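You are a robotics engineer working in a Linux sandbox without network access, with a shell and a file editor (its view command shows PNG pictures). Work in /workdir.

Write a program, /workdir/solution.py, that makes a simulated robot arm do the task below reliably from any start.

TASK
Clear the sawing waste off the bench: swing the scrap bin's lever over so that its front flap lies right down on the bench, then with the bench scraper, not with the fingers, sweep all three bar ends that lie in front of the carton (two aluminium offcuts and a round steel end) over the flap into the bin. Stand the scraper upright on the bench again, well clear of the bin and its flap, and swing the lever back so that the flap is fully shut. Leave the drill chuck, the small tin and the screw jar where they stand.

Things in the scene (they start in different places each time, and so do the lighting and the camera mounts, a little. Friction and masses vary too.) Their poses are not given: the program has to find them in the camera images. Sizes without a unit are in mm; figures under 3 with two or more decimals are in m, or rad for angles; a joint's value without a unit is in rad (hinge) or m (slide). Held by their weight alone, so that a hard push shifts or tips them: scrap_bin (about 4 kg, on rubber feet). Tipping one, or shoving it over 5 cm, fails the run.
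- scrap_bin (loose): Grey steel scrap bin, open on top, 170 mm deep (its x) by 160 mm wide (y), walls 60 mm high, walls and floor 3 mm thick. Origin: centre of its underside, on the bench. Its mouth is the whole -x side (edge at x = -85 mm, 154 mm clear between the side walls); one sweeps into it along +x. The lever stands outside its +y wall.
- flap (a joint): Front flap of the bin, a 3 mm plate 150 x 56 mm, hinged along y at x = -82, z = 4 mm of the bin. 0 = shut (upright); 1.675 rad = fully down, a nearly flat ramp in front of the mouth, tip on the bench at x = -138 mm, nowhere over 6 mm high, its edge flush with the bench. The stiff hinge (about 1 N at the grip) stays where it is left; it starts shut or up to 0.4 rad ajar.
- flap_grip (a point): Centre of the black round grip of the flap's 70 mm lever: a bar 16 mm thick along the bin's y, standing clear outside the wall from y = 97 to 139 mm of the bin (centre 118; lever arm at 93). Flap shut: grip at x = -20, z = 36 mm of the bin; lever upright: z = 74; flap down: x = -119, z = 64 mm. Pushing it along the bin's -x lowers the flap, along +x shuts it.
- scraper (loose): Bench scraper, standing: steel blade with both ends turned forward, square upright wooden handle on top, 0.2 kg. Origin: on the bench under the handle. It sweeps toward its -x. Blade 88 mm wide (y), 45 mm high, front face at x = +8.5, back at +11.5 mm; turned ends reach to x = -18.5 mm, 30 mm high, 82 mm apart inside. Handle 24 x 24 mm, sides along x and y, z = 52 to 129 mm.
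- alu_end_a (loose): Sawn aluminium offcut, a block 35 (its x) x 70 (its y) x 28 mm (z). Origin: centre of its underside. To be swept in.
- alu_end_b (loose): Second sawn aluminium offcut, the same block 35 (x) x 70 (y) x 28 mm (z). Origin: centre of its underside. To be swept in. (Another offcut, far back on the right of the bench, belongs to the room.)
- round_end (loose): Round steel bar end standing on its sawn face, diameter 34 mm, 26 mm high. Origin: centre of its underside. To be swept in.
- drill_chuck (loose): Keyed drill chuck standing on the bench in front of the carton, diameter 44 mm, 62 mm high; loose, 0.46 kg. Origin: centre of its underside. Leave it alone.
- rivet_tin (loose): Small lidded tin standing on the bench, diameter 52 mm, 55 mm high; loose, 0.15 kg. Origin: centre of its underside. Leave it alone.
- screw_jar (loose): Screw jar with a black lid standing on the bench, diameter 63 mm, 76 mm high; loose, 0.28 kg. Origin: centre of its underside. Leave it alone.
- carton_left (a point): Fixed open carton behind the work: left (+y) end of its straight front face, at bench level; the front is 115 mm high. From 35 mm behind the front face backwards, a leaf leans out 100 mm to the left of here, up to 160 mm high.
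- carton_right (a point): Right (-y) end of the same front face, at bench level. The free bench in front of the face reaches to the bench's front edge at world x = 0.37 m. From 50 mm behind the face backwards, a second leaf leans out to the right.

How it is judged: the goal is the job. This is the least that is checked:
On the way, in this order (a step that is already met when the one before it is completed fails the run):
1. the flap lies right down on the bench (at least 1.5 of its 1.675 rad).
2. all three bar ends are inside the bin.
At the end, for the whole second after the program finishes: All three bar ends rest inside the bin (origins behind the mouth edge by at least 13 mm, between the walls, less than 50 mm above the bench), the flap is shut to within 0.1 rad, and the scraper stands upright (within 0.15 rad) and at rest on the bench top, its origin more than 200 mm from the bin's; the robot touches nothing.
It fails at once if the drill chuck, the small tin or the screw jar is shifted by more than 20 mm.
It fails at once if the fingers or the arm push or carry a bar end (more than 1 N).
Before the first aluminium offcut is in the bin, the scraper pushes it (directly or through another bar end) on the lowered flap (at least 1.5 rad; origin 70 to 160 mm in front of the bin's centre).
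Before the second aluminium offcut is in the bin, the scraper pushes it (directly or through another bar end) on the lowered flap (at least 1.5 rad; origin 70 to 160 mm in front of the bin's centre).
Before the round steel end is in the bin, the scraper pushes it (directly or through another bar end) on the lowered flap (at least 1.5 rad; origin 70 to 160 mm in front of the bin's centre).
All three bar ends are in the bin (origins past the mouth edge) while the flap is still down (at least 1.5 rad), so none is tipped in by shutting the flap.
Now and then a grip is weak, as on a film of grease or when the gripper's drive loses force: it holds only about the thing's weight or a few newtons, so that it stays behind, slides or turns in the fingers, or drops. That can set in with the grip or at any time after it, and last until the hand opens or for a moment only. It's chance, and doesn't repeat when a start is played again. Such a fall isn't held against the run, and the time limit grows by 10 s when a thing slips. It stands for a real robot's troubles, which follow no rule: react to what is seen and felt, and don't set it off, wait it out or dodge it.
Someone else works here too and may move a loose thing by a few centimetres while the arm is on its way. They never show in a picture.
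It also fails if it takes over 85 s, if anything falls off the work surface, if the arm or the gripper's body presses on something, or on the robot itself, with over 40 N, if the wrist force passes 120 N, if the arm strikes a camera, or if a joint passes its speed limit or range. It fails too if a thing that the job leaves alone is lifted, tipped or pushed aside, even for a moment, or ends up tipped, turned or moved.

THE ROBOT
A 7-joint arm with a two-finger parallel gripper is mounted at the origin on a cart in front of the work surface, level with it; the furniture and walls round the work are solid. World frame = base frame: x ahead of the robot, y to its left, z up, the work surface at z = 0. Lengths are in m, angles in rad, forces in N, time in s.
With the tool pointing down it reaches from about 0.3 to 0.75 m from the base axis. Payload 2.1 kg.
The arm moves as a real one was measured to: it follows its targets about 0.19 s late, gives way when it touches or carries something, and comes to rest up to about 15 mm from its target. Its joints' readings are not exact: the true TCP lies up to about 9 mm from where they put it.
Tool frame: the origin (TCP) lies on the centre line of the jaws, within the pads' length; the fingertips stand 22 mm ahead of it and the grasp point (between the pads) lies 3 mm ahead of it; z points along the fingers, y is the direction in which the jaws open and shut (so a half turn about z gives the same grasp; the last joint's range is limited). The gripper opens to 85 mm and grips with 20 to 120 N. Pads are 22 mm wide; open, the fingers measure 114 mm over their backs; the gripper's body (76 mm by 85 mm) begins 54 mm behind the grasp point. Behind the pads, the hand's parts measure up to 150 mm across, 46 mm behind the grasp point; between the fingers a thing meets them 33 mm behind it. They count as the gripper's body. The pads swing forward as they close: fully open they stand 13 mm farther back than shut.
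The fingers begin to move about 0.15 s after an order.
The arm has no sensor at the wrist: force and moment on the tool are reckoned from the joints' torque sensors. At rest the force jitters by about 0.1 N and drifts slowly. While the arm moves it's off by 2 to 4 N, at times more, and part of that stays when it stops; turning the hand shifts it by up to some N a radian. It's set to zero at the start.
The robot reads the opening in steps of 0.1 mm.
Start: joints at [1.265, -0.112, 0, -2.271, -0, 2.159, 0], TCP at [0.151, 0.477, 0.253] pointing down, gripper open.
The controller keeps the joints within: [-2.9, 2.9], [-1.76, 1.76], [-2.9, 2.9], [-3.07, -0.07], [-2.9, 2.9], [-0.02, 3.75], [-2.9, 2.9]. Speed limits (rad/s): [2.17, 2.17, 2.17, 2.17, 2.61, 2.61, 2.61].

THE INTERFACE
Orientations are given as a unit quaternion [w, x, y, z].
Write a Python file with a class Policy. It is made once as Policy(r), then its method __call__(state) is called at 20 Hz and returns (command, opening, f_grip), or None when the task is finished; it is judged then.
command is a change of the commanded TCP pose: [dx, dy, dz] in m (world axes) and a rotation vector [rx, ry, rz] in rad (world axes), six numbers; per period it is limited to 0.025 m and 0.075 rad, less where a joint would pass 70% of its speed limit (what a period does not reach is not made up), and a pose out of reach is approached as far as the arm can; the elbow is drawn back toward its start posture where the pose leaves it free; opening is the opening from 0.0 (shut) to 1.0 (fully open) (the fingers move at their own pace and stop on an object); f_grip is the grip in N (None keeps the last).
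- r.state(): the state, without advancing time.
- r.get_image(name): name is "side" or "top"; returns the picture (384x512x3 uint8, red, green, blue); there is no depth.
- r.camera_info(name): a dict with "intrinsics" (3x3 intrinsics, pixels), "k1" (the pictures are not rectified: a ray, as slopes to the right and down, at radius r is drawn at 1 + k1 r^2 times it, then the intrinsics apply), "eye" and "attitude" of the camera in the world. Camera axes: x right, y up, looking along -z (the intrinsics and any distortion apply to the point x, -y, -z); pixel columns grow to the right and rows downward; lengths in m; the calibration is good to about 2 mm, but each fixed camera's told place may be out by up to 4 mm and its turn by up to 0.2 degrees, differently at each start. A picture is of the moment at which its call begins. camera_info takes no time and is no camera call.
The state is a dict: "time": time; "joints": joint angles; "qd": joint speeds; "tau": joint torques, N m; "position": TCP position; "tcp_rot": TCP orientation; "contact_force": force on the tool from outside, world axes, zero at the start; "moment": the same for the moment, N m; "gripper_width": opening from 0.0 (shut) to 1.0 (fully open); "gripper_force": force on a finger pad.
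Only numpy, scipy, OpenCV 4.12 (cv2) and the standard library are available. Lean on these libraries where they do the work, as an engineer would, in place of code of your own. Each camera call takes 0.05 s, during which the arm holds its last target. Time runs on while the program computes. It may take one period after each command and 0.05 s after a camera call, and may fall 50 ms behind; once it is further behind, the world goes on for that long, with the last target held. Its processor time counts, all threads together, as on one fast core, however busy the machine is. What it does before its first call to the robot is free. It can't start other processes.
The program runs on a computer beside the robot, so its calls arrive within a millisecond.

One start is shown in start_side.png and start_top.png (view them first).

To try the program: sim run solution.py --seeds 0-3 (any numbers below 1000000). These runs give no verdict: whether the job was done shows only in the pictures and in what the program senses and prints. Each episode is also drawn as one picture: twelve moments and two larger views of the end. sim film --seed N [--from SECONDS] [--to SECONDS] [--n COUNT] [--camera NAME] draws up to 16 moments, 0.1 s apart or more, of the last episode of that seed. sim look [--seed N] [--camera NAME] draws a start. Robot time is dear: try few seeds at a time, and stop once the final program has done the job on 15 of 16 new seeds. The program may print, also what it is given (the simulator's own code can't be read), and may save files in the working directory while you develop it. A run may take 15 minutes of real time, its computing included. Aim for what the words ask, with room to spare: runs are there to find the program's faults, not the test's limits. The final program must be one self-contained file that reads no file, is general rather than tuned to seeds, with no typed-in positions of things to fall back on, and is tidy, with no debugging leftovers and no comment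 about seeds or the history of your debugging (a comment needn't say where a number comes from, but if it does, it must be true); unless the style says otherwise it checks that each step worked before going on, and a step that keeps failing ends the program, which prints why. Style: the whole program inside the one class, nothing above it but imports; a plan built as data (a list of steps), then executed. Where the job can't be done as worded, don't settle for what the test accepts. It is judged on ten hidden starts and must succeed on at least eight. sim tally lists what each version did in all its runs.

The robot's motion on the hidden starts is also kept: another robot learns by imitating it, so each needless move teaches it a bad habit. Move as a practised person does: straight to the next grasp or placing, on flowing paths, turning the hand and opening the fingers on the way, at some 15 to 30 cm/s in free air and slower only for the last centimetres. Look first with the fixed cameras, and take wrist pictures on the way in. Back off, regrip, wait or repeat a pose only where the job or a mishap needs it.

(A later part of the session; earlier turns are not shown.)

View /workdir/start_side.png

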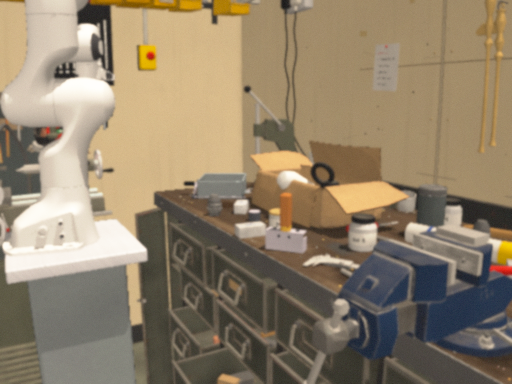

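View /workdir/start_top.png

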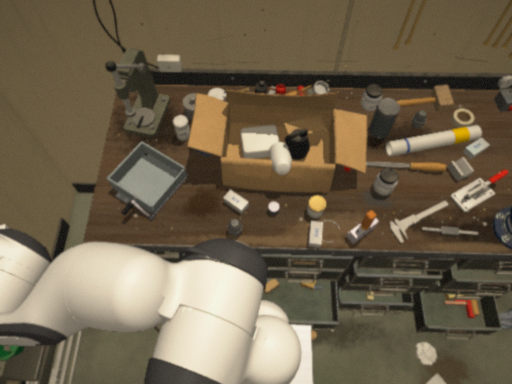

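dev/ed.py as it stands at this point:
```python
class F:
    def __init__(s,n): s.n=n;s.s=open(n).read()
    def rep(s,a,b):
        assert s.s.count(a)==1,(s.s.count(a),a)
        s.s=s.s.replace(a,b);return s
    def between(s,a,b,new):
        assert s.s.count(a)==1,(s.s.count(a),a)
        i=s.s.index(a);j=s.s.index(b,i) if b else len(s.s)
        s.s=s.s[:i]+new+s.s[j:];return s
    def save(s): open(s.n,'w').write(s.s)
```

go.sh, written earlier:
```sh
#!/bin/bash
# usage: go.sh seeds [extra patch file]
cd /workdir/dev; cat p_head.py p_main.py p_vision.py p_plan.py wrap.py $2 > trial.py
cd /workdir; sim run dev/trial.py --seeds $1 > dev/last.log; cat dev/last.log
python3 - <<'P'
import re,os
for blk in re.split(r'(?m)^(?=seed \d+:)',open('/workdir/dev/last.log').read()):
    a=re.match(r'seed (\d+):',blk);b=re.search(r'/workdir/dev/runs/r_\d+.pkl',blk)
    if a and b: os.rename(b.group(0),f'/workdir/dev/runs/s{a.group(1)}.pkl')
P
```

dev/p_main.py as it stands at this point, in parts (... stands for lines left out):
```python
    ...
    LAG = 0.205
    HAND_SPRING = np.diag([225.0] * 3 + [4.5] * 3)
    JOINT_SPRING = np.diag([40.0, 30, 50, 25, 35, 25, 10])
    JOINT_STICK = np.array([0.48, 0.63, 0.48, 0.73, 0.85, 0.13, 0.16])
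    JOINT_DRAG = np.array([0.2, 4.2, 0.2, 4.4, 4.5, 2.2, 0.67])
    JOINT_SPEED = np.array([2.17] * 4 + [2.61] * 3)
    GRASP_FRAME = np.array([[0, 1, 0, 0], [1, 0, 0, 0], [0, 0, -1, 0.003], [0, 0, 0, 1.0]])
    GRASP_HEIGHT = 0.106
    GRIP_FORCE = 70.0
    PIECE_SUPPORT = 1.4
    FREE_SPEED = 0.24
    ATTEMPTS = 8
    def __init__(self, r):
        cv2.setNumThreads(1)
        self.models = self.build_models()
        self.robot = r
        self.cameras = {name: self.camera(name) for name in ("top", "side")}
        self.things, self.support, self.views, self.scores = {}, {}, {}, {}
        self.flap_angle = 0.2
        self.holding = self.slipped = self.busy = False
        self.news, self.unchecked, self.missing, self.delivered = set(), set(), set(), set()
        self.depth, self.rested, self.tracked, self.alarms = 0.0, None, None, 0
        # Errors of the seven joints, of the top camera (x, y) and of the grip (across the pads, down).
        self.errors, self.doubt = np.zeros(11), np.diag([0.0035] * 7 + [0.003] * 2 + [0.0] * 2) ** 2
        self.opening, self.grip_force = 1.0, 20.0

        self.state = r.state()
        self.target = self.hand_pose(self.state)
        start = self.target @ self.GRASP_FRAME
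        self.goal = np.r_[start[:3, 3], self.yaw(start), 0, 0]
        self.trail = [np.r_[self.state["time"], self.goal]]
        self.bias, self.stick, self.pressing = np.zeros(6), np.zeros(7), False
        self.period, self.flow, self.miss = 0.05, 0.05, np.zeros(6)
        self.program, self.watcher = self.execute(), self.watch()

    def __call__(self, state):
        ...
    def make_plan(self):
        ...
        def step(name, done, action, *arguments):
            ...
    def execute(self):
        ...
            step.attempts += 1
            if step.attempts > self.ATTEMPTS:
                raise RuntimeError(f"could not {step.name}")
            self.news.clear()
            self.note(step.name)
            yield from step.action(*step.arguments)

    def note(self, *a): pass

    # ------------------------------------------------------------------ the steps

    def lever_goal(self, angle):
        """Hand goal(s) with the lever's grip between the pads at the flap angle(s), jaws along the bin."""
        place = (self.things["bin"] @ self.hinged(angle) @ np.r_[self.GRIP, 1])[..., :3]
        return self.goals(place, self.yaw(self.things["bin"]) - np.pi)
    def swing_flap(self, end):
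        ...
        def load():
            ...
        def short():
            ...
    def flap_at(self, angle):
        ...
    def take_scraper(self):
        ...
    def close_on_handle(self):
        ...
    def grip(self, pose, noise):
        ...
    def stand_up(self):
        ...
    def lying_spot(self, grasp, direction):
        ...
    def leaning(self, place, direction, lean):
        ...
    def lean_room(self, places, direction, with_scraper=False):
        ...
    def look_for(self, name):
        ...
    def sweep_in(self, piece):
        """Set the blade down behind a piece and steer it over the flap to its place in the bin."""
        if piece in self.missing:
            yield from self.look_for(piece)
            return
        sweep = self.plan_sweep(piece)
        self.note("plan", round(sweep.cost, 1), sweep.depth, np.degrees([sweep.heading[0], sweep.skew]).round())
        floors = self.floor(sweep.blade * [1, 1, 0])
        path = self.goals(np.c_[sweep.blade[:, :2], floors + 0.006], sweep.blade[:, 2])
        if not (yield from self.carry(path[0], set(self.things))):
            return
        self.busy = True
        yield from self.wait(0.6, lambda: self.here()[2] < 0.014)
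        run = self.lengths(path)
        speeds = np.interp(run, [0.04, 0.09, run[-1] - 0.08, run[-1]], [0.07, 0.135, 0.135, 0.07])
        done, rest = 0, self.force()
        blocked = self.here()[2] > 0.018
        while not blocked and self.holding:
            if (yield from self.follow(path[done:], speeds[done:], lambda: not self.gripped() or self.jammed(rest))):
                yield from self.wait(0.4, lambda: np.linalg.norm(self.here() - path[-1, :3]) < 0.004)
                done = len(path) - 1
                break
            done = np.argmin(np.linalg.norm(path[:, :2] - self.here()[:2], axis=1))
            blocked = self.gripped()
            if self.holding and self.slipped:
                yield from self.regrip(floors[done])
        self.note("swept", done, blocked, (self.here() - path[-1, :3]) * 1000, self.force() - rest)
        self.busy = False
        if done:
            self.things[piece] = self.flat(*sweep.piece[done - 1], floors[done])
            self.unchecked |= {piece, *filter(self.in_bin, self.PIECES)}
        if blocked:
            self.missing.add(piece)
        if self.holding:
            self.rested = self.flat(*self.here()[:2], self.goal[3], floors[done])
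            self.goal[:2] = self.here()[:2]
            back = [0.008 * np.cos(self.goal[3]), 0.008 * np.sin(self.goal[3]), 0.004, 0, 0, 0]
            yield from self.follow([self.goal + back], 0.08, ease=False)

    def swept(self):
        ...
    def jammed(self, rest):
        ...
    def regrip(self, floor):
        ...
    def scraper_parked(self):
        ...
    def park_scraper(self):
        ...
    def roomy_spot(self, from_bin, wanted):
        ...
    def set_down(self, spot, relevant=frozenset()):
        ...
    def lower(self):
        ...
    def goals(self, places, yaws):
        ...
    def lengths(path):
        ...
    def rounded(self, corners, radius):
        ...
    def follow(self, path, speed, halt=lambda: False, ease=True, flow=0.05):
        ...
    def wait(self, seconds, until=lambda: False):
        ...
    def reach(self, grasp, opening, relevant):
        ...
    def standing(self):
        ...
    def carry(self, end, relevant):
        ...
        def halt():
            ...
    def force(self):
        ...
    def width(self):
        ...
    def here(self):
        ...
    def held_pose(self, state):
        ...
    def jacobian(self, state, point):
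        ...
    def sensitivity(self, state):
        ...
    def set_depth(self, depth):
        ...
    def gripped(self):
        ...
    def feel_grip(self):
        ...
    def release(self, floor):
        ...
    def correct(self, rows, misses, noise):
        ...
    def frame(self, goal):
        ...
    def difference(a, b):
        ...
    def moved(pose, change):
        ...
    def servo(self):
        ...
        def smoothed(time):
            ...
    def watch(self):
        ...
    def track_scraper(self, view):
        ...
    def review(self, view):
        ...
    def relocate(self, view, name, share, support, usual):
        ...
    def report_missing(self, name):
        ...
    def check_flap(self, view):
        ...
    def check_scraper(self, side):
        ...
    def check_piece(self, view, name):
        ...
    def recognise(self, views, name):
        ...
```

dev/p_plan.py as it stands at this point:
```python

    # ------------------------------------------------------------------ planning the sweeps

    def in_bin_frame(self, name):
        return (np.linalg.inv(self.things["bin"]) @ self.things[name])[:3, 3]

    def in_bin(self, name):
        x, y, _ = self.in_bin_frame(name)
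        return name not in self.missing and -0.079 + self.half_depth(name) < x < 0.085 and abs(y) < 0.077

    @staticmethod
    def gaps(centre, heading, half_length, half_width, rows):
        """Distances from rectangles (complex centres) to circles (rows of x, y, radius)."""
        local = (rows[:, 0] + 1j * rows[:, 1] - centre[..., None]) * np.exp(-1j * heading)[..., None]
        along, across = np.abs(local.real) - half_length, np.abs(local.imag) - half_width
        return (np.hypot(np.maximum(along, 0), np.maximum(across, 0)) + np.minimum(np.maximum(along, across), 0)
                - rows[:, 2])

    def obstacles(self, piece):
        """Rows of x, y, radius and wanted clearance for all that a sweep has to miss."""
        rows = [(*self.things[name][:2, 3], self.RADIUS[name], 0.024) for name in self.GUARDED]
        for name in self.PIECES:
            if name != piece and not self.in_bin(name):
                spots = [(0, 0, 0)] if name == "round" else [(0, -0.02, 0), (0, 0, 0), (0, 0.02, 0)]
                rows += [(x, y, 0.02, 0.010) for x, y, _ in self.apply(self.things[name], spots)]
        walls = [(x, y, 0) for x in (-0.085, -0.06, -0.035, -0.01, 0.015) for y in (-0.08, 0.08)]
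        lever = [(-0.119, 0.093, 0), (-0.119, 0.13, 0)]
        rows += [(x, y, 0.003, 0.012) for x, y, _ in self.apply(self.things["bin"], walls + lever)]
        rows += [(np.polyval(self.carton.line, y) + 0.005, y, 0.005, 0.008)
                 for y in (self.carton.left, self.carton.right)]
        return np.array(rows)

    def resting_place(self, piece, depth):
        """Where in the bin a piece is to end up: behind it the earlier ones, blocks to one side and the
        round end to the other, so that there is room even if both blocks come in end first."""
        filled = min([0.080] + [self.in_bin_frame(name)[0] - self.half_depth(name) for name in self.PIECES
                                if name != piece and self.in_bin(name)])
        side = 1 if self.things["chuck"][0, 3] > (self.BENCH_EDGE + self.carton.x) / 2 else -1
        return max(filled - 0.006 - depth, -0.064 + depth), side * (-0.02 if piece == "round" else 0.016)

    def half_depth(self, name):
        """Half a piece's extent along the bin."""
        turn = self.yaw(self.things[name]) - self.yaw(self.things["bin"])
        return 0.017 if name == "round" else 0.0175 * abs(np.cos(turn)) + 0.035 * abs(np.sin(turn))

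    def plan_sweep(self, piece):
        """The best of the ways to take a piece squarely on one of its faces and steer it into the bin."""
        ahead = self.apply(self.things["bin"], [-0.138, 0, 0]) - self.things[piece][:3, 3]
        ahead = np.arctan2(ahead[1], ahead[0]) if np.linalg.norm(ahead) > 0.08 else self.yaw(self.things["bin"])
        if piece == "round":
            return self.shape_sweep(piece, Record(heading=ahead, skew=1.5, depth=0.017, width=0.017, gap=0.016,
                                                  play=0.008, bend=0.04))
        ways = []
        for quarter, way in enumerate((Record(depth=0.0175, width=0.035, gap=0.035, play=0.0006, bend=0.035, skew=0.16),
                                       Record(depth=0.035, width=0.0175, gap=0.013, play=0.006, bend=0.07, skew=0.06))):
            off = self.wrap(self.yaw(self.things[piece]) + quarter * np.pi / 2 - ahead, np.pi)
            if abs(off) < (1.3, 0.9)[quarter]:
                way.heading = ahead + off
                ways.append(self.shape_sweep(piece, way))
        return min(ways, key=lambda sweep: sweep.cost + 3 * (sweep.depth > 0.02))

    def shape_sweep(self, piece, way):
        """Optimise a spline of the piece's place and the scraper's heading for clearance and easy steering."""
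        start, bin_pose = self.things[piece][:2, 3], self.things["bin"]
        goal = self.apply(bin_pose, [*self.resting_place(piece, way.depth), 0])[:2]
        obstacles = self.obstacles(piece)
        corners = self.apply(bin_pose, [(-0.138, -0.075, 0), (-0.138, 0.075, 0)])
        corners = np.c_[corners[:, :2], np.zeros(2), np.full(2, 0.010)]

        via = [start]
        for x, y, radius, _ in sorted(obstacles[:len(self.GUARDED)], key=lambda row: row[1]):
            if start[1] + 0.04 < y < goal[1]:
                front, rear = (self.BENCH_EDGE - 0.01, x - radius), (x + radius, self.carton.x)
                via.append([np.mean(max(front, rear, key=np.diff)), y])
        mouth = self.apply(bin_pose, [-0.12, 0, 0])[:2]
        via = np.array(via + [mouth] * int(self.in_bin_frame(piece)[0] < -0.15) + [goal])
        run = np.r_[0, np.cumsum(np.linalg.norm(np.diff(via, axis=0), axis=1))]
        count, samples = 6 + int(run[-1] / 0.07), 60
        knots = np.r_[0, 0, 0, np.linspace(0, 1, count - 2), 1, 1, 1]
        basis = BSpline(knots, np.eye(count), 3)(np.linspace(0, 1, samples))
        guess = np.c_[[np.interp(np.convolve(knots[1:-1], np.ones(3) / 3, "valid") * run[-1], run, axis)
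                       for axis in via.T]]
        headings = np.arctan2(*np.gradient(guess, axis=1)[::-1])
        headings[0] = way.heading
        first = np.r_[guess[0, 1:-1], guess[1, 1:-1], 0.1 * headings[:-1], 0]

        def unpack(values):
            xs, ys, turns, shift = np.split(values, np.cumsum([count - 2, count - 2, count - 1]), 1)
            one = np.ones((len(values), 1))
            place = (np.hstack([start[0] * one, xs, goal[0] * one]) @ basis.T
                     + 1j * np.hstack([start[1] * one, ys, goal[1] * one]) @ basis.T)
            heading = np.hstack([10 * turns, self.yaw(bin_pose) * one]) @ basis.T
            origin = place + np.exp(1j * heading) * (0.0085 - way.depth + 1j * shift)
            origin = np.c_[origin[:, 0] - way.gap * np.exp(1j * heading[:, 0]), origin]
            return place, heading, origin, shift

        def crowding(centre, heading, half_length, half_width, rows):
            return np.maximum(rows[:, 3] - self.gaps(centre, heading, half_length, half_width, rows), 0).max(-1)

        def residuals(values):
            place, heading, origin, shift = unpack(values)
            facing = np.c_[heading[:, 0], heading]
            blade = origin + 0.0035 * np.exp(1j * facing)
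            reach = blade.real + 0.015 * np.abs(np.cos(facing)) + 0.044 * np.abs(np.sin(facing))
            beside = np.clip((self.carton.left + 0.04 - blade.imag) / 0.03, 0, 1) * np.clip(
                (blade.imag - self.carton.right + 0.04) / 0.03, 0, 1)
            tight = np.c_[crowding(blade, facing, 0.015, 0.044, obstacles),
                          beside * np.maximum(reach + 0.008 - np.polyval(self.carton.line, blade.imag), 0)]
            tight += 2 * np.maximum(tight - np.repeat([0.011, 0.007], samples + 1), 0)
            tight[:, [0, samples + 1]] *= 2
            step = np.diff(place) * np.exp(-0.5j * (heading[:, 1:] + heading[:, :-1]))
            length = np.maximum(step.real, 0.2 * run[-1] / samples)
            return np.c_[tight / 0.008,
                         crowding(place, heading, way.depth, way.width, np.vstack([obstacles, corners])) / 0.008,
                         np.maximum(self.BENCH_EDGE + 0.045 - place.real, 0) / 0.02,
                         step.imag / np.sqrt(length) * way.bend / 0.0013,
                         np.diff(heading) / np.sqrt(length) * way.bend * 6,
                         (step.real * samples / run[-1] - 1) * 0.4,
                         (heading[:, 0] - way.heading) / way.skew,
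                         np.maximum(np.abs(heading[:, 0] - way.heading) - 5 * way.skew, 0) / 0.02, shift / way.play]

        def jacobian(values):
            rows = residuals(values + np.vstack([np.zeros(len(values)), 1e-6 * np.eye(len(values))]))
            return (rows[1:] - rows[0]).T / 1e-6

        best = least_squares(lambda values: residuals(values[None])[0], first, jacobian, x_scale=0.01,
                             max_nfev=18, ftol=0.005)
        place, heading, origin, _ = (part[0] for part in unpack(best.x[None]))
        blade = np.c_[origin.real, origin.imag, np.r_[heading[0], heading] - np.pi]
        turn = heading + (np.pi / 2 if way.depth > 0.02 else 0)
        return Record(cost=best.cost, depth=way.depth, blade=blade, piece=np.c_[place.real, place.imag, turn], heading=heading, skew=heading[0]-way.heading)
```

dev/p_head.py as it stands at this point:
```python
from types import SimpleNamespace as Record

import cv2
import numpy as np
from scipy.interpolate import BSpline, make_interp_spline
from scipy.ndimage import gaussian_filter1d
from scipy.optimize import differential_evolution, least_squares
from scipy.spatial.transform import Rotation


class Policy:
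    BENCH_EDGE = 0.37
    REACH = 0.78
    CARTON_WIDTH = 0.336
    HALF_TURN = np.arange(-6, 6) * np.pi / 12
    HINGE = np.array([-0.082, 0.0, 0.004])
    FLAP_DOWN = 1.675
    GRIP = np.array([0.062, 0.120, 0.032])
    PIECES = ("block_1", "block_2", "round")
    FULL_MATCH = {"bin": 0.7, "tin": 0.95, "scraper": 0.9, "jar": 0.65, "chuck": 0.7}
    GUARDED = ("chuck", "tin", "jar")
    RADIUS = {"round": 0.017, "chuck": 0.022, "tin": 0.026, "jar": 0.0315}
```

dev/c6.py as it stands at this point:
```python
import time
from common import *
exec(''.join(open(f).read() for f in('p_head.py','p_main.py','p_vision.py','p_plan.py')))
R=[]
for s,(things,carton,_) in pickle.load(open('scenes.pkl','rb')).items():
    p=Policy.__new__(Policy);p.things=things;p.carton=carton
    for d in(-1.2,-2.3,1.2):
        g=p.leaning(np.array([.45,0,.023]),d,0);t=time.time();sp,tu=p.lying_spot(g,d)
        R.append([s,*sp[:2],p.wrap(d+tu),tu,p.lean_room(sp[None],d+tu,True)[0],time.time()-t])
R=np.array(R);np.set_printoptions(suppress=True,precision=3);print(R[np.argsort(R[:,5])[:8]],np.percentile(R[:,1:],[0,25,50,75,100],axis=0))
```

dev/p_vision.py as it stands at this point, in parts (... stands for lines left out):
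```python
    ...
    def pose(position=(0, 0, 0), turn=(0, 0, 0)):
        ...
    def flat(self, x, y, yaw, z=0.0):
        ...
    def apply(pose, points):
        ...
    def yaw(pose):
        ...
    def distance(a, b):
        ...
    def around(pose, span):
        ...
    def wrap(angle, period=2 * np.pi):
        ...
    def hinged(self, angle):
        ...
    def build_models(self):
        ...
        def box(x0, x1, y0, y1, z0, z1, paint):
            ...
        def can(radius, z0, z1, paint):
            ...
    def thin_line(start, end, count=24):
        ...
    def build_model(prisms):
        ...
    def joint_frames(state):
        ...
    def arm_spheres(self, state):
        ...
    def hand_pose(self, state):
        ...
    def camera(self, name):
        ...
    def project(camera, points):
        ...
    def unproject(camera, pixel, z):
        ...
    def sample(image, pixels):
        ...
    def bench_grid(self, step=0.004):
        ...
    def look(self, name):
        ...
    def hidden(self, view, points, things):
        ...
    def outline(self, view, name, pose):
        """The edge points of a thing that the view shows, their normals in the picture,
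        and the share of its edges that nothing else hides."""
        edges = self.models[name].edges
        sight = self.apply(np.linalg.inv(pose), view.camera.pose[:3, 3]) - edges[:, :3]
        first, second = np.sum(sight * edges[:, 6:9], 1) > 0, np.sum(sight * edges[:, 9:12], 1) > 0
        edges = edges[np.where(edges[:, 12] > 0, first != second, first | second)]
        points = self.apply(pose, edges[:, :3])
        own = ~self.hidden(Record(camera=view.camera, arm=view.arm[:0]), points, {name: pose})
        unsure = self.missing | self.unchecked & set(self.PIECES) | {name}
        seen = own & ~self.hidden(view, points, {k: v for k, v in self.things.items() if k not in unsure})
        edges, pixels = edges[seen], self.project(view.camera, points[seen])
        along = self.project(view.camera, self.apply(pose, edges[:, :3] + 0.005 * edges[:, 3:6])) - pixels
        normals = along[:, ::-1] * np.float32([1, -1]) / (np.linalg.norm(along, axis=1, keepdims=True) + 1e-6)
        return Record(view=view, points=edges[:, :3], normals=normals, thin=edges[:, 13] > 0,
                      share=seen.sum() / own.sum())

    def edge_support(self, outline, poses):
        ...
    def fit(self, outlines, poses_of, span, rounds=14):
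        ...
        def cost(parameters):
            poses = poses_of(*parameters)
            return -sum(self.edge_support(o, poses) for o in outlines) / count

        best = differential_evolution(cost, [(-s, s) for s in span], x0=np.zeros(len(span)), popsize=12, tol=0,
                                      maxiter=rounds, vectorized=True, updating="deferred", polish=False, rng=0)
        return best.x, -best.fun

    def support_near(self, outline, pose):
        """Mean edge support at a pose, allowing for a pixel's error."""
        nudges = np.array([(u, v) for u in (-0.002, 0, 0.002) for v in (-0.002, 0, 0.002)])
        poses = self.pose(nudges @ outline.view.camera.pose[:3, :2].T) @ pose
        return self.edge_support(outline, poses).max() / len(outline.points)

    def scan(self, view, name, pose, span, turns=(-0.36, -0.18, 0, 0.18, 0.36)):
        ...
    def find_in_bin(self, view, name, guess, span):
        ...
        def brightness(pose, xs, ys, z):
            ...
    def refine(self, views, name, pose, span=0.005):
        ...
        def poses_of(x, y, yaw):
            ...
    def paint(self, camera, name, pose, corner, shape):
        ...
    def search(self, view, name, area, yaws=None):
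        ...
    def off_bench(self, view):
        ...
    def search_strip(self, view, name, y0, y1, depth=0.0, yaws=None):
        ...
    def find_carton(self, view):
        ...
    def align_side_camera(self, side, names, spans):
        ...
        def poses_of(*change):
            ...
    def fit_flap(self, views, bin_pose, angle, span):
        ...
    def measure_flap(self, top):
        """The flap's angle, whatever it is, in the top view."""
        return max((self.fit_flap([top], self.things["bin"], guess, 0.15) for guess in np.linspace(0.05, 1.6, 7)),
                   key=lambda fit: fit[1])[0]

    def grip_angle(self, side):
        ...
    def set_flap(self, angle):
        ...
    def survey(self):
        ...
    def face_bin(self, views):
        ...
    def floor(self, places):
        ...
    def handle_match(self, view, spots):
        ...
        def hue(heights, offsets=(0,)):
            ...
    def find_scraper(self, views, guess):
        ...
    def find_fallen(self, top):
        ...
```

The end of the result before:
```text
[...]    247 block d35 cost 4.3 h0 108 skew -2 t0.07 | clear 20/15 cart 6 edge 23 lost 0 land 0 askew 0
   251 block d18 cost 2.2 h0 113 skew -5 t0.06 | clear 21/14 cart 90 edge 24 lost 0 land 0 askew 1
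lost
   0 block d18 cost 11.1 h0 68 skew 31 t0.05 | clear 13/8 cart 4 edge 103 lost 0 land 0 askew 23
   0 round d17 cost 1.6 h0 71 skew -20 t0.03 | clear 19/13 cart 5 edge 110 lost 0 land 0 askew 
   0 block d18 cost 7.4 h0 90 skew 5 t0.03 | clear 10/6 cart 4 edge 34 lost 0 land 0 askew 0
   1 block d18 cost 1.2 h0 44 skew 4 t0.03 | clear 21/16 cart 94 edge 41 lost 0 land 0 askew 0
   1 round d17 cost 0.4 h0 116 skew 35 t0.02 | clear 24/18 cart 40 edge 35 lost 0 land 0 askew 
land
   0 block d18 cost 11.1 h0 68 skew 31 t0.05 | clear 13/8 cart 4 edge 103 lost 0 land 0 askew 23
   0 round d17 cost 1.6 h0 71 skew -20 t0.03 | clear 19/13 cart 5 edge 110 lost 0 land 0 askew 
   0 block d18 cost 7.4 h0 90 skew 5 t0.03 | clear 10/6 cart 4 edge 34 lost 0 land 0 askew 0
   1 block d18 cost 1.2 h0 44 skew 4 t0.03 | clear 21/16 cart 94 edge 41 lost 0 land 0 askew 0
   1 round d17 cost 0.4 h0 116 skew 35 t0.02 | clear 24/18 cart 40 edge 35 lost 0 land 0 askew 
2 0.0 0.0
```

```bash
cd /workdir/dev && python3 - <<'E'
from ed import F
F('p_main.py').rep("self.things, self.support, self.views, self.scores = {}, {}, {}, {}","self.things, self.support = {}, {}\n        self.scores = {}").save()
F('p_plan.py').rep("""        return Record(cost=best.cost, depth=way.depth, blade=blade, piece=np.c_[place.real, place.imag, turn], heading=heading, skew=heading[0]-way.heading)""",
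"""        return Record(cost=best.cost, depth=way.depth, blade=blade, piece=np.c_[place.real, place.imag, turn])""").save()
F('p_main.py').rep(", np.degrees([sweep.heading[0], sweep.skew]).round())",")").save()
F('p_head.py').rep('class Policy:\n','''class Policy:
    """Lowers the bin's flap, sweeps the three bar ends in with the scraper, parks it and shuts the flap.

    The steps are generators that move `goal` once a period; `servo` makes the arm follow it, while `watch`
    keeps the poses in `things` up to date. A thing is `unchecked` until a picture confirms what was done to it,
    `missing` when its pose can't be trusted, and `news` when it has changed during the present step.
    """

''').save()
E
cat > build.py <<'E'
import re
s=''.join(open(f).read() for f in('p_head.py','p_main.py','p_vision.py','p_plan.py'))
s=s.replace("    def note(self, *a): pass\n\n","")
s='\n'.join(l for l in s.split('\n') if not re.match(r'\s*self\.(note\(|scores)',l))
open('../solution.py','w').write(s.rstrip()+'\n')
for i,l in enumerate(s.split('\n')):
    if len(l)>120: print(i+1,len(l),l)
E
python3 build.py; python3 -m pyflakes ../solution.py; sed -n 1,420p ../solution.py
```

```text
92 122             step("lower the flap", lambda: self.swept() or self.flap_at(self.FLAP_DOWN), self.swing_flap, self.FLAP_DOWN),
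428 124         bend = np.gradient(np.gradient(gaussian_filter1d(path[:, :3], 3, axis=0, mode="nearest"), run, axis=0), run, axis=0)
773 122                     pose, support = max((self.find_in_bin(top, name, self.things["bin"] @ self.flat(x, y, 0, 0.003), 0.04)
959 129         return Record(name=name, camera=camera, state=state, arm=self.arm_spheres(state), contrast=cv2.transform(image, weights),
1043 121             outline = Record(view=view, **{part: getattr(outline, part)[keep] for part in ("points", "normals", "thin")})
1150 123         """The carton's front face (its line, x at its middle, y of its ends): the near side of the big cardboard patch."""
1200 121         bar = self.apply(self.things["bin"] @ self.hinged(angles), self.GRIP + np.outer(np.arange(-3, 4), [0, 0.003, 0]))
1237 122                 self.things[name], _ = max((self.refine(views, name, guess) for guess in guesses), key=lambda fit: fit[1])
from types import SimpleNamespace as Record

import cv2
import numpy as np
from scipy.interpolate import BSpline, make_interp_spline
from scipy.ndimage import gaussian_filter1d
from scipy.optimize import differential_evolution, least_squares
from scipy.spatial.transform import Rotation


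class Policy:
    """Lowers the bin's flap, sweeps the three bar ends in with the scraper, parks it and shuts the flap.

    The steps are generators that move `goal` once a period; `servo` makes the arm follow it, while `watch`
    keeps the poses in `things` up to date. A thing is `unchecked` until a picture confirms what was done to it,
    `missing` when its pose can't be trusted, and `news` when it has changed during the present step.
    """

    BENCH_EDGE = 0.37
    REACH = 0.78
    CARTON_WIDTH = 0.336
    HALF_TURN = np.arange(-6, 6) * np.pi / 12
    HINGE = np.array([-0.082, 0.0, 0.004])
    FLAP_DOWN = 1.675
    GRIP = np.array([0.062, 0.120, 0.032])
    PIECES = ("block_1", "block_2", "round")
    FULL_MATCH = {"bin": 0.7, "tin": 0.95, "scraper": 0.9, "jar": 0.65, "chuck": 0.7}
    GUARDED = ("chuck", "tin", "jar")
    RADIUS = {"round": 0.017, "chuck": 0.022, "tin": 0.026, "jar": 0.0315}

    # The arm's response, fitted to logged free motion: delay, spring rates, dry and viscous joint friction.
    LAG = 0.205
    HAND_SPRING = np.diag([225.0] * 3 + [4.5] * 3)
    JOINT_SPRING = np.diag([40.0, 30, 50, 25, 35, 25, 10])
    JOINT_STICK = np.array([0.48, 0.63, 0.48, 0.73, 0.85, 0.13, 0.16])
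    JOINT_DRAG = np.array([0.2, 4.2, 0.2, 4.4, 4.5, 2.2, 0.67])
    JOINT_SPEED = np.array([2.17] * 4 + [2.61] * 3)
    GRASP_FRAME = np.array([[0, 1, 0, 0], [1, 0, 0, 0], [0, 0, -1, 0.003], [0, 0, 0, 1.0]])
    GRASP_HEIGHT = 0.106
    GRIP_FORCE = 70.0
    PIECE_SUPPORT = 1.4
    FREE_SPEED = 0.24
    ATTEMPTS = 8

    def __init__(self, r):
        cv2.setNumThreads(1)
        self.models = self.build_models()
        self.robot = r
        self.cameras = {name: self.camera(name) for name in ("top", "side")}
        self.things, self.support = {}, {}
        self.flap_angle = 0.2
        self.holding = self.slipped = self.busy = False
        self.news, self.unchecked, self.missing, self.delivered = set(), set(), set(), set()
        self.depth, self.rested, self.tracked, self.alarms = 0.0, None, None, 0
        # Errors of the seven joints, of the top camera (x, y) and of the grip (across the pads, down).
        self.errors, self.doubt = np.zeros(11), np.diag([0.0035] * 7 + [0.003] * 2 + [0.0] * 2) ** 2
        self.opening, self.grip_force = 1.0, 20.0

        self.state = r.state()
        self.target = self.hand_pose(self.state)
        start = self.target @ self.GRASP_FRAME
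        self.goal = np.r_[start[:3, 3], self.yaw(start), 0, 0]
        self.trail = [np.r_[self.state["time"], self.goal]]
        self.bias, self.stick, self.pressing = np.zeros(6), np.zeros(7), False
        self.period, self.flow, self.miss = 0.05, 0.05, np.zeros(6)
        self.program, self.watcher = self.execute(), self.watch()

    def __call__(self, state):
        if self.things:
            next(self.watcher)
        now = self.robot.state()
        self.period, self.state = np.clip(now["time"] - self.state["time"], 0.05, 0.1), now
        self.feel_grip()
        try:
            next(self.program)
        except StopIteration:
            return None
        except RuntimeError as reason:
            print("Giving up:", reason)
            return None
        return self.servo(), self.opening, self.grip_force

    # ------------------------------------------------------------------ the plan

    def make_plan(self):
        """The steps, each with the test that tells whether it is done."""
        def step(name, done, action, *arguments):
            return Record(name=name, done=done, action=action, arguments=arguments, attempts=0)

        nearest_first = sorted(self.PIECES, key=lambda name: self.distance(self.things[name], self.things["bin"]))
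        return [
            step("lower the flap", lambda: self.swept() or self.flap_at(self.FLAP_DOWN), self.swing_flap, self.FLAP_DOWN),
            step("take the scraper", lambda: self.swept() or self.gripped(), self.take_scraper),
            *(step(f"sweep in {name}", lambda name=name: self.in_bin(name), self.sweep_in, name)
              for name in nearest_first),
            step("stand the scraper clear", self.scraper_parked, self.park_scraper),
            step("shut the flap", lambda: self.flap_at(0.0), self.swing_flap, 0.0),
        ]

    def execute(self):
        """Always work on the first step that is not done, so that whatever comes undone is done again."""
        self.survey()
        self.state = self.robot.state()
        yield
        plan = self.make_plan()
        while step := next((step for step in plan if not step.done()), None):
            step.attempts += 1
            if step.attempts > self.ATTEMPTS:
                raise RuntimeError(f"could not {step.name}")
            self.news.clear()
            yield from step.action(*step.arguments)

    # ------------------------------------------------------------------ the steps

    def lever_goal(self, angle):
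        """Hand goal(s) with the lever's grip between the pads at the flap angle(s), jaws along the bin."""
        place = (self.things["bin"] @ self.hinged(angle) @ np.r_[self.GRIP, 1])[..., :3]
        return self.goals(place, self.yaw(self.things["bin"]) - np.pi)

    def swing_flap(self, end):
        """Take the lever's grip loosely, so that it can roll between the pads, and lead it along
        its arc until the flap is felt to meet its stop."""
        if self.holding:
            yield from self.park_scraper()
            return
        if "flap" in self.missing:
            yield from self.look_for("flap")
            if self.flap_at(end) or "flap" in self.missing:
                return
        arc = self.lever_goal(np.linspace(self.flap_angle, end, 40))
        if not (yield from self.reach(arc[0], 0.05, {"bin"} if end else {"bin", "scraper", *self.PIECES})):
            return
        self.busy, self.opening = True, 0.019 / 0.085
        yield from self.wait(0.15)
        yield from self.follow(arc[:20], 0.1, ease=False, flow=0.09)
        rest, inward = self.force(), self.things["bin"][:3, 0] * (-1 if end else 1)
        push = 0.85 * inward - [0, 0, 0.52]

        def load():
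            return (rest - self.force()) @ push

        def short():
            return (arc[-1, :3] - self.here()) @ inward

        if (yield from self.follow(arc[20:], 0.09, lambda: load() > 14, ease=False, flow=0.04)):
            self.pressing = True
            yield from self.follow([arc[-1] + np.r_[0.026 * push, 0, 0, 0]], 0.04, lambda: load() > 6)
            yield from self.wait(0.3, lambda: load() > 7)
        stopped = load() > 5 and abs(short()) < 0.014
        if stopped and end:
            self.correct(inward[None] @ self.sensitivity(self.state), [short() + 0.002], 0.002)
        self.set_flap(end)
        self.goal[:3], self.opening = self.here() - 0.002 * push, 0.05 / 0.085
        yield from self.wait(0.15)
        yield from self.follow([self.goal + [0, 0, 0.05 if end else 0.08, 0, 0, 0]], 0.16, ease=False,
                               flow=0.15 if end else 0.05)
        self.busy = self.pressing = False
        (self.unchecked if stopped else self.missing).add("flap")
        if not end:
            yield from self.wait(1.2, lambda: "flap" not in self.unchecked)

    def flap_at(self, angle):
        return "flap" not in self.missing and abs(self.flap_angle - angle) < 0.07

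    def take_scraper(self):
        """Grip the handle by its front and back, so that the pads take the push of sweeping."""
        if self.holding and self.distance(self.frame(self.goal), self.rested) < 0.03:
            yield from self.regrip(self.rested[2, 3])
            self.busy = False
            return
        if self.holding:
            yield from self.set_down(self.roomy_spot(0.17, 0.06))
            return
        if "scraper" in self.missing and "fallen" not in self.things:
            yield from self.look_for("scraper")
        if "fallen" in self.things:
            yield from self.stand_up()
            return
        pose = self.things["scraper"]
        handle = self.goals(pose[:3, 3] + [0, 0, self.GRASP_HEIGHT], self.yaw(pose))
        if (yield from self.reach(handle, 0.068, {"scraper", "flap"})):
            yield from self.grip(pose, 0.0015 if self.rested is None else 0.005)

    def close_on_handle(self):
        """Shut the fingers; true if they stop at the handle's width."""
        self.opening, self.grip_force = 0.0, self.GRIP_FORCE
        yield from self.wait(1.0, lambda: self.state["gripper_force"] > 0.8 * self.GRIP_FORCE or self.width() < 0.015)
        return abs(self.width() - 0.024) < 0.003

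    def grip(self, pose, noise):
        """Grip the scraper, which is known to `noise` to stand at the pose."""
        self.busy = True
        closed = yield from self.close_on_handle()
        self.busy = False
        if not closed:
            self.missing.add("scraper")
            self.rested = None
            return
        self.set_depth(self.here()[2] - pose[2, 3])
        self.doubt[[9, 10], [9, 10]] = 0.015 ** 2
        before, axes = self.here(), pose[:3, 1:3].T
        self.correct(axes @ self.sensitivity(self.state), axes @ (pose[:3, 3] - before), np.array([noise, 0.001]))
        self.goal[:3] += self.here() - before
        self.holding, self.slipped, self.tracked, self.rested, self.alarms = True, False, pose, pose, 0

    def stand_up(self):
        """Take the fallen scraper with the hand leaning over the end of its handle and tip it upright.
        Where there is no room to lean, take it from above and lay it where there is."""
        fallen = self.things["fallen"]
        place, direction = self.apply(fallen, [0.038, 0, 0.023]), self.yaw(fallen)
        place[2] += self.floor(place)
        lean = np.pi / 4 if self.lean_room(place[None], direction)[0] > -0.004 else 0.0
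        grasp, rise = self.leaning(place, direction, lean), np.array([0, 0, 1, 0, 0, 0])
        self.opening = 0.046 / 0.085
        yield from self.follow(self.rounded([self.goal, grasp + 0.13 * rise, grasp], 0.018), self.FREE_SPEED)
        yield from self.wait(0.7)
        self.things["scraper"] = self.flat(*self.things.pop("fallen")[:2, 3], self.yaw(self.things["scraper"]))
        self.rested, self.busy = None, True
        if (yield from self.close_on_handle()):
            if lean:
                spot, turn = np.r_[self.roomy_spot(0.17, 0.075), 0.122], np.copysign(np.pi / 2, direction) - direction
            else:
                spot, turn = self.lying_spot(grasp, direction)
            end = self.leaning(spot, direction + turn, -lean)
            end[3] = grasp[3] + turn
            path = self.rounded([self.goal, grasp + 0.11 * rise, end + 0.085 * rise, end], 0.015)
            yield from self.follow(path, 0.15)
            yield from self.lower()
            placed = self.flat(*spot[:2], direction + turn)
            backward = np.cos(direction - self.yaw(self.things["scraper"])) > 0
            self.things["scraper"] = placed @ self.flat(0.012, 0, 0 if backward else np.pi)
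            if self.width() > 0.019 and lean:
                self.rested = self.things["scraper"]
            elif self.width() > 0.019:
                self.things["fallen"] = placed @ self.flat(-0.038, 0, 0)
        self.opening = 0.05 / 0.085
        yield from self.wait(0.5)
        away = self.goal + np.r_[0.05 * self.frame(self.goal)[:3, 2], 0, 0, 0]
        upright = np.r_[away[:2], 0.18, away[3], 0, 0]
        yield from self.follow(self.rounded([self.goal, away, upright], 0.015), 0.17)
        self.busy = False

    def lying_spot(self, grasp, direction):
        """A place for the lying scraper, and a turn within the wrist's range, that leave the hand room to lean."""
        spots = self.bench_grid(0.015)[2:10, 11:47].reshape(-1, 3) + [0, 0, 0.035]
        turns = np.linspace(-np.pi, np.pi, 17)[:, None]
        wound = np.abs(grasp[3] + turns - np.arctan2(spots[:, 1], spots[:, 0]) + np.pi / 2) > 2.3
        overhanging = spots[:, 0] - 0.1 * np.cos(direction + turns) < self.BENCH_EDGE + 0.035
        merits = (np.minimum([self.lean_room(spots, direction + turn, True) for turn, in turns], 0.015)
                  - (wound | overhanging) - 0.02 * np.linalg.norm(spots - grasp[:3], axis=1) - 0.002 * np.abs(turns))
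        turn, spot = np.unravel_index(np.argmax(merits), merits.shape)
        return spots[spot], turns[turn, 0]

    def leaning(self, place, direction, lean):
        """The goal with the jaws across a direction and the hand leaning toward it."""
        middle = np.arctan2(place[1], place[0]) - np.pi / 2
        yaw = middle + self.wrap(direction + np.pi / 2 - middle, np.pi)
        return np.r_[place, yaw, -lean * np.sin(direction), lean * np.cos(direction)]

    def lean_room(self, places, direction, with_scraper=False):
        """Clearance of the hand when it leans over a lying handle at each of the places."""
        spheres = [(0.707 * back, side, 0.023 + 0.707 * back, radius) for back, side, radius in (
            (0.05, -0.045, 0.022), (0.05, 0.045, 0.022), (0.09, 0, 0.052), (0.14, 0, 0.052), (0.27, 0, 0.075))]
        if with_scraper:
            spheres += [(along, side, 0, 0.03) for along in (-0.08, 0) for side in (-0.02, 0.02)]
        spheres = np.array(spheres)
        centres = self.apply(self.flat(*places[:, :2].T, direction), spheres[:, :3])[:, :, None]
        carton = [(self.carton.x + back, y, back, 0.16) for back in (0.03, 0.09)
                  for y in np.linspace(self.carton.right, self.carton.left, 12)]
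        rows = np.vstack([self.standing(), carton, (0, 0, 0.22, 1)])
        beside = np.maximum(np.linalg.norm(centres[..., :2] - rows[:, :2], axis=-1) - rows[:, 2], 0)
        return (np.hypot(beside, np.maximum(centres[..., 2] - rows[:, 3], 0)) - spheres[:, 3:]).min((1, 2))

    def look_for(self, name):
        """Find something that is not where it should be, swinging the arm aside if it hides it."""
        height = 0.095 if self.holding else 0.17
        self.goal[:3] = self.here()
        if not self.holding:
            self.opening = 0.068 / 0.085
        yield from self.follow([np.r_[self.goal[:2], max(self.goal[2], height), self.goal[3:]]], 0.2)
        y = self.things[name][1, 3]
        sides = [max(y - 0.55, -0.45), 0.48] if y > 0 else [min(y + 0.6, 0.48), -0.45]
        for aside in [None] + sides:
            if aside is not None:
                station = self.goals([0.46 - 0.16 * max(aside, 0), aside, height], -np.pi / 2)
                yield from self.follow([station], self.FREE_SPEED)
            yield from self.wait(0.3)
            views = [self.look("top"), self.look("side")]
            if self.recognise(views, name):
                yield from self.review(views[0])
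                return
        self.missing.discard(name)
        if name not in self.PIECES or not self.in_bin(name):  # a piece seen nowhere else lies out of sight in the bin
            raise RuntimeError(f"the {name} is nowhere to be seen")
        self.delivered.add(name)

    def sweep_in(self, piece):
        """Set the blade down behind a piece and steer it over the flap to its place in the bin."""
        if piece in self.missing:
            yield from self.look_for(piece)
            return
        sweep = self.plan_sweep(piece)
        floors = self.floor(sweep.blade * [1, 1, 0])
        path = self.goals(np.c_[sweep.blade[:, :2], floors + 0.006], sweep.blade[:, 2])
        if not (yield from self.carry(path[0], set(self.things))):
            return
        self.busy = True
        yield from self.wait(0.6, lambda: self.here()[2] < 0.014)
        run = self.lengths(path)
        speeds = np.interp(run, [0.04, 0.09, run[-1] - 0.08, run[-1]], [0.07, 0.135, 0.135, 0.07])
        done, rest = 0, self.force()
        blocked = self.here()[2] > 0.018
        while not blocked and self.holding:
            if (yield from self.follow(path[done:], speeds[done:], lambda: not self.gripped() or self.jammed(rest))):
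                yield from self.wait(0.4, lambda: np.linalg.norm(self.here() - path[-1, :3]) < 0.004)
                done = len(path) - 1
                break
            done = np.argmin(np.linalg.norm(path[:, :2] - self.here()[:2], axis=1))
            blocked = self.gripped()
            if self.holding and self.slipped:
                yield from self.regrip(floors[done])
        self.busy = False
        if done:
            self.things[piece] = self.flat(*sweep.piece[done - 1], floors[done])
            self.unchecked |= {piece, *filter(self.in_bin, self.PIECES)}
        if blocked:
            self.missing.add(piece)
        if self.holding:
            self.rested = self.flat(*self.here()[:2], self.goal[3], floors[done])
            self.goal[:2] = self.here()[:2]
            back = [0.008 * np.cos(self.goal[3]), 0.008 * np.sin(self.goal[3]), 0.004, 0, 0, 0]
            yield from self.follow([self.goal + back], 0.08, ease=False)

    def swept(self):
        return all(map(self.in_bin, self.PIECES))

    def jammed(self, rest):
        return np.linalg.norm((self.force() - rest)[:2]) > 12 and np.linalg.norm(self.miss[:2]) > 0.006

    def regrip(self, floor):
        """Stand the scraper right where it is and take a fresh grip on it."""
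        self.goal[:3] = self.here()
        yield from self.follow([np.r_[self.goal[:2], floor - 0.001, self.goal[3:]]], 0.12)
        yield from self.wait(0.3)
        if not self.holding:
            return
        self.release(floor)
        self.goal[2] = floor + self.GRASP_HEIGHT
        yield from self.wait(0.6)
        yield from self.grip(self.things["scraper"], 0.006)
        self.busy = True

    def scraper_parked(self):
        clear = self.distance(self.things["scraper"], self.things["bin"]) > 0.25
        return clear and not self.holding and "scraper" not in self.missing

    def park_scraper(self):
        """Stand the scraper well clear of the bin and lift the hand off it."""
        if not self.gripped():
            yield from self.take_scraper()
        if self.gripped() and (yield from self.set_down(self.roomy_spot(0.32, 0.075), set(self.PIECES))):
            yield from self.follow([self.goal + [0, 0, 0.04, 0, 0, 0]], 0.16, ease=False, flow=0.15)

    def roomy_spot(self, from_bin, wanted):
        """The nearest place with the wanted room round it that is at least so far from the bin."""
        spots = self.bench_grid(0.01).reshape(-1, 3)[:, :2]
        room = np.minimum(spots[:, 0] - self.BENCH_EDGE, self.carton.x - spots[:, 0])
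        for x, y, radius, _ in self.standing():
            room = np.minimum(room, np.linalg.norm(spots - [x, y], axis=1) - radius)
        far = np.linalg.norm(spots - self.things["bin"][:2, 3], axis=1) > from_bin
        far &= (spots[:, 1] > self.carton.right - 0.03) & (spots[:, 1] < self.carton.left + 0.06)
        way = np.linalg.norm(spots - self.here()[:2], axis=1)
        return spots[np.argmax(np.minimum(room, wanted) - 0.1 * way + far)]

    def set_down(self, spot, relevant=frozenset()):
        """Lower the scraper at a spot until the bench is felt, and open the fingers."""
        yaw = self.goal[3] if self.slipped else (self.goal[3] - np.pi / 2) / 2
        if not (yield from self.carry(self.goals(np.r_[spot, 0.004], yaw), relevant)):
            return False
        yield from self.lower()
        if not self.holding:
            return False
        self.release(0.0)
        self.unchecked.add("scraper")
        yield from self.wait(0.4, lambda: self.width() > 0.028)
        return True

    # ------------------------------------------------------------------ moves

    def lower(self):
        """Lower what is in the hand until the bench is felt."""
        self.pressing, rest = True, self.force()
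        yield from self.follow([self.goal - [0, 0, 0.035, 0, 0, 0]], 0.03,
                               lambda: (self.force() - rest)[2] > 4 or self.width() < 0.019)
        self.goal[2] = self.here()[2] - 0.002
        self.pressing = False

    def goals(self, places, yaws):
        """Goal rows (x, y, z, yaw, tilt x, tilt y), the yaw wound so that the wrist stays in range."""
        places = np.asarray(places, float)
        middle = np.arctan2(places[..., 1], places[..., 0]) - np.pi / 2
        yaws = middle + self.wrap(yaws - middle)
        return np.concatenate([places, np.stack([yaws, 0 * yaws, 0 * yaws], -1)], -1)

    @staticmethod
    def lengths(path):
        """Distance along a path, a radian of turn counting as 0.17 m."""
        steps = np.diff(path, axis=0) * [1, 1, 1, 0.17, 0.17, 0.17]
        return np.r_[0, np.cumsum(np.linalg.norm(steps, axis=1) + 1e-9)]

    def rounded(self, corners, radius):
        """A polyline resampled every 2 mm with its corners rounded."""
        run = self.lengths(np.array(corners))
        path = make_interp_spline(run, corners, k=1)(np.linspace(0, run[-1], int(run[-1] / 0.002) + 2))
        if not radius:
            return path
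        pad = int(2000 * radius)
        path = np.pad(path, ((pad, pad), (0, 0)), "reflect", reflect_type="odd")
        return gaussian_filter1d(path, radius / 0.002, axis=0)[pad:-pad]
```

```bash
cd /workdir/dev && python3 - <<'E'
from ed import F
F('p_main.py').rep('''self.flap_at(self.FLAP_DOWN), self.swing_flap, self.FLAP_DOWN),''','''self.flap_at(self.FLAP_DOWN),
                 self.swing_flap, self.FLAP_DOWN),''').rep('''        bend = np.gradient(np.gradient(gaussian_filter1d(path[:, :3], 3, axis=0, mode="nearest"), run, axis=0), run, axis=0)
''','''        smooth = gaussian_filter1d(path[:, :3], 3, axis=0, mode="nearest")
        bend = np.gradient(np.gradient(smooth, run, axis=0), run, axis=0)
''').rep('''                    pose, support = max((self.find_in_bin(top, name, self.things["bin"] @ self.flat(x, y, 0, 0.003), 0.04)
                                         for y in (-0.033, 0.033)), key=lambda fit: fit[1])
''','''                    spots = self.things["bin"] @ self.flat(x, [-0.033, 0.033], 0, 0.003)
                    pose, support = self.best([self.find_in_bin(top, name, spot, 0.04) for spot in spots])
''').rep('''if self.flap_at(end) or "flap" in self.missing:''','if self.flap_at(end):').save()
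F('p_vision.py').rep('''arm=self.arm_spheres(state), contrast=cv2.transform(image, weights),
                      hue=hue, tint=np.clip(hue, -1, 1), shine=''','''arm=self.arm_spheres(state), hue=hue,
                      contrast=cv2.transform(image, weights), tint=np.clip(hue, -1, 1),
                      shine=''').rep('''            outline = Record(view=view, **{part: getattr(outline, part)[keep] for part in ("points", "normals", "thin")})
''','''            outline = Record(view=view, points=outline.points[keep], normals=outline.normals[keep],
                             thin=outline.thin[keep])
''').rep("The carton's front face (its line, x at its middle, y of its ends): the near side of the big cardboard patch.","The carton's front (its line, x at its middle, y of its ends): the near side of the big cardboard patch."
).rep('''        bar = self.apply(self.things["bin"] @ self.hinged(angles), self.GRIP + np.outer(np.arange(-3, 4), [0, 0.003, 0]))
''','''        bar = self.GRIP + np.outer(np.arange(-3, 4), [0, 0.003, 0])
        bar = self.apply(self.things["bin"] @ self.hinged(angles), bar)
''').rep('''max((self.refine(views, name, guess) for guess in guesses), key=lambda fit: fit[1])''','''self.best([self.refine(views, name, guess) for guess in guesses])''').rep('''        return max((self.fit_flap([top], self.things["bin"], guess, 0.15) for guess in np.linspace(0.05, 1.6, 7)),
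                   key=lambda fit: fit[1])[0]''','''        fits = [self.fit_flap([top], self.things["bin"], guess, 0.15) for guess in np.linspace(0.05, 1.6, 7)]
        return self.best(fits)[0]''').rep('''    def support_near(self''','''    @staticmethod
    def best(fits):
        """The best supported of some (value, support) pairs."""
        return max(fits, key=lambda fit: fit[1])

    def support_near(self''').rep('''        edges, pixels = edges[seen], self.project(view.camera, points[seen])
''','''        edges, pixels = edges[seen], self.project(view.camera, points[seen])
''').save()
E
python3 build.py; python3 -m pyflakes ../solution.py; grep -n -i -E "seed|debug|note|scores|#" ../solution.py; cd ..; sim run solution.py --seeds 300-303
```

```text
31:    # The arm's response, fitted to logged free motion: delay, spring rates, dry and viscous joint friction.
55:        # Errors of the seven joints, of the top camera (x, y) and of the grip (across the pads, down).
83:    # ------------------------------------------------------------------ the plan
114:    # ------------------------------------------------------------------ the steps
294:        if name not in self.PIECES or not self.in_bin(name):  # a piece seen nowhere else lies out of sight in the bin
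389:    # ------------------------------------------------------------------ moves
506:    # ------------------------------------------------------------------ sensing and servoing
613:    # ------------------------------------------------------------------ keeping watch
785:    # ------------------------------------------------------------------ geometry
917:    # ------------------------------------------------------------------ vision
1315:    # ------------------------------------------------------------------ planning the sweeps
seed 300: ran (47.79 s, 0.59 s of it while the program computed)
  peaks (forces smoothed over 0.04 s; joint_speed as a share of its limit): {'wrist_N': 10.54, 'joint_speed': 0.43}; upsets: ['alu_end_a was moved 15 mm at 7.0 s']
seed 301: ran (57.53 s, 0.88 s of it while the program computed)
  peaks (forces smoothed over 0.04 s; joint_speed as a share of its limit): {'wrist_N': 35.96, 'joint_speed': 0.44}; upsets: ['alu_end_a was moved 23 mm at 4.6 s']
seed 302: ran (46.11 s, 0.56 s of it while the program computed)
  peaks (forces smoothed over 0.04 s; joint_speed as a share of its limit): {'wrist_N': 12.4, 'joint_speed': 0.5}; upsets: ['alu_end_a was moved 35 mm at 5.0 s']
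seed 303: ran (47.75 s, 0.55 s of it while the program computed)
  peaks (forces smoothed over 0.04 s; joint_speed as a share of its limit): {'wrist_N': 12.06, 'joint_speed': 0.37}
seed 300 drawn, picture: /workdir/pics/film_124_300.png
seed 301 drawn, picture: /workdir/pics/film_124_301.png
seed 302 drawn, picture: /workdir/pics/film_124_302.png
seed 303 drawn, picture: /workdir/pics/film_124_303.png
4 run
```

View /workdir/pics/film_124_301.png

```bash
cd /workdir; sim tally | tail -3; cd dev; ./go.sh 301 | grep -v -E "pkl|drawn"
```

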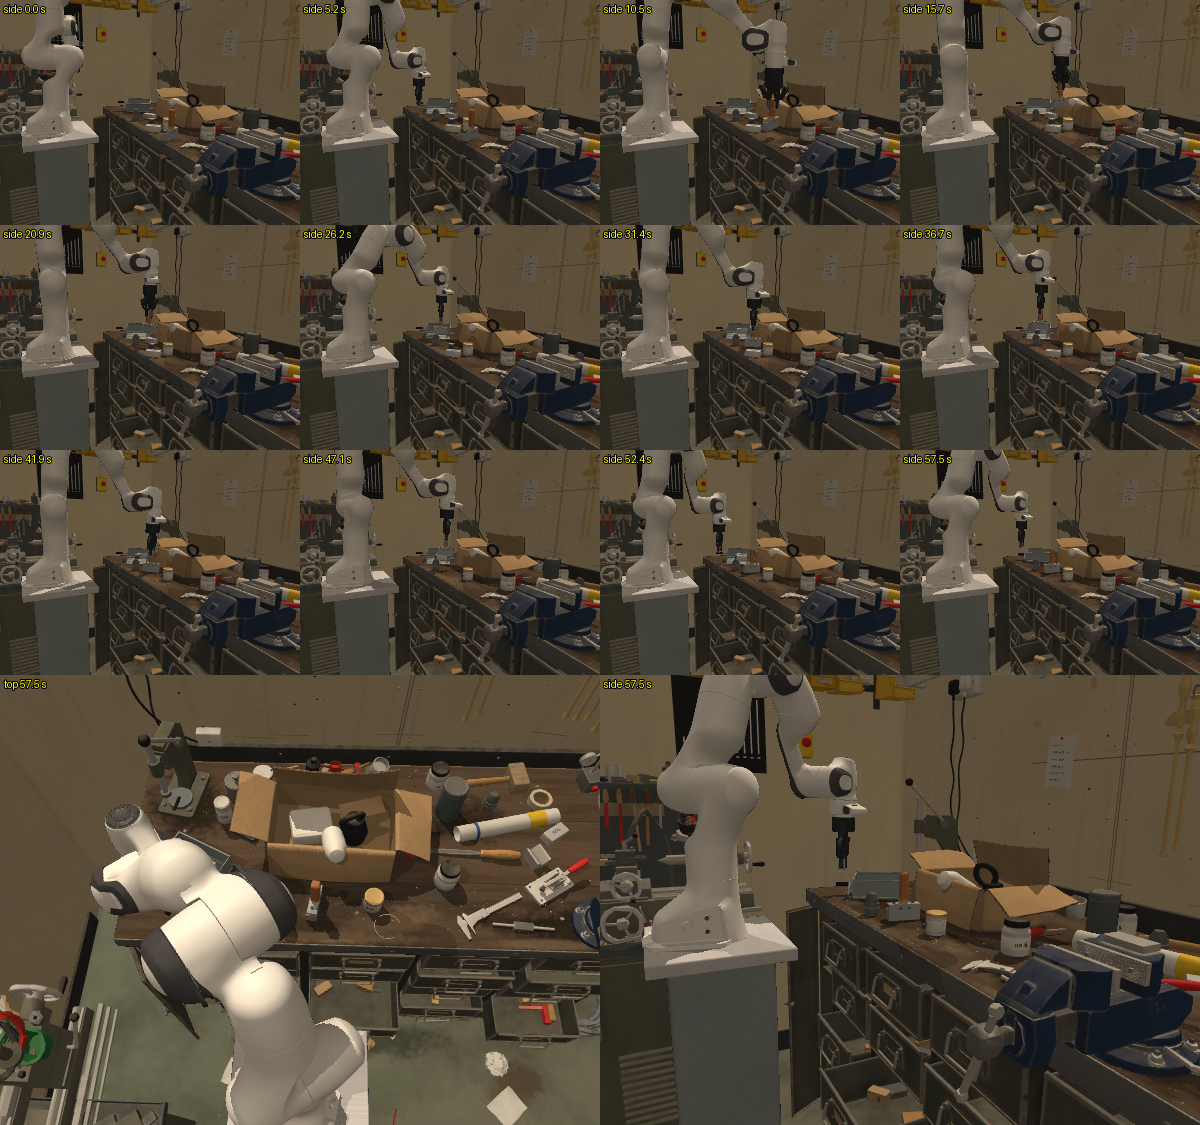

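```text
version 16, dev/trial.py: 1 runs, on seeds 15; peak wrist force 10 N, highest fall 59 mm, largest shift of a thing to be left alone 0 mm
version 17, dev/trial.py: 1 runs, on seeds 15; peak wrist force 11 N, highest fall 50 mm, largest shift of a thing to be left alone 4 mm
version 18, solution.py as it stands: 4 runs, on seeds 300-303; peak wrist force 36 N, highest fall 0 mm, largest shift of a thing to be left alone 0 mm
seed 301: ran (56.39 s, 0.94 s of it while the program computed)
  peaks (forces smoothed over 0.04 s; joint_speed as a share of its limit): {'wrist_N': 34.99, 'joint_speed': 0.44}; upsets: ['alu_end_a was moved 23 mm at 4.5 s']
  printed:
    0.72 lower the flap
    5.32 lever 7.624 [ 8.515 -0.774  3.881]
    5.87 take the scraper
    6.87 reloc side block_1 1.417 2.699 2.345 True [19.814 15.224] -0.09
    7.77 flap top 1.705
    9.87 closed 0.023 68.451 [ 0.005 -1.146 -2.179]
    9.87 sweep in block_1
    9.87 plan 13.9 0.035
    13.12 swept 0 True [ -44.611 -300.943   20.137] [0. 0. 0.]
    13.32 sweep in block_1
    14.42 find block_1 0.709 0.956 [0.456 0.215 0.003]
    17.73 find block_1 1.013 2.854 [0.523 0.061 0.   ]
    17.73 sweep in block_1
    17.73 plan 11.0 0.018
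    27.18 swept 60 False [-1.724 -1.715  0.278] [-2.277 -1.567  0.449]
    27.32 sweep in round
    27.32 plan 0.3 0.017
    29.88 piece block_1 1.894 [ 52.077 -11.22 ] [-6.248 -1.834] -0.047
    35.17 swept 60 False [-0.074 -3.194  0.074] [-0.718 -2.192  1.503]
    35.33 sweep in block_2
    35.33 plan 8.6 0.018
    37.67 piece block_1 2.166 [25.765  2.301] [-23.816 -17.549] 0.972
    37.73 piece round 1.671 [-16.172  31.346] [-24.475 -23.764] 0.0
    45.52 swept 60 False [ 0.406 -2.369 -0.286] [-1.47  -2.076  0.162]
    45.67 stand the scraper clear
    47.58 piece block_1 2.277 [ 40.619 -12.03 ] [19.444  6.927] -0.948
    48.17 piece block_2 2.121 [-4.22  -2.158] [-3.373 24.321] -0.635
    48.23 piece round 1.548 [ 7.08 54.95] [-10.793  31.326] -0.0
    48.62 lowered [-7.184 -1.57  16.937] [ 0.477 -0.028  0.003]
    49.17 shut the flap
    50.88 stands 6.382
    53.62 lever 7.063 [  5.526  -0.528 -10.432]
    54.88 flap side 0.01
1 run
```

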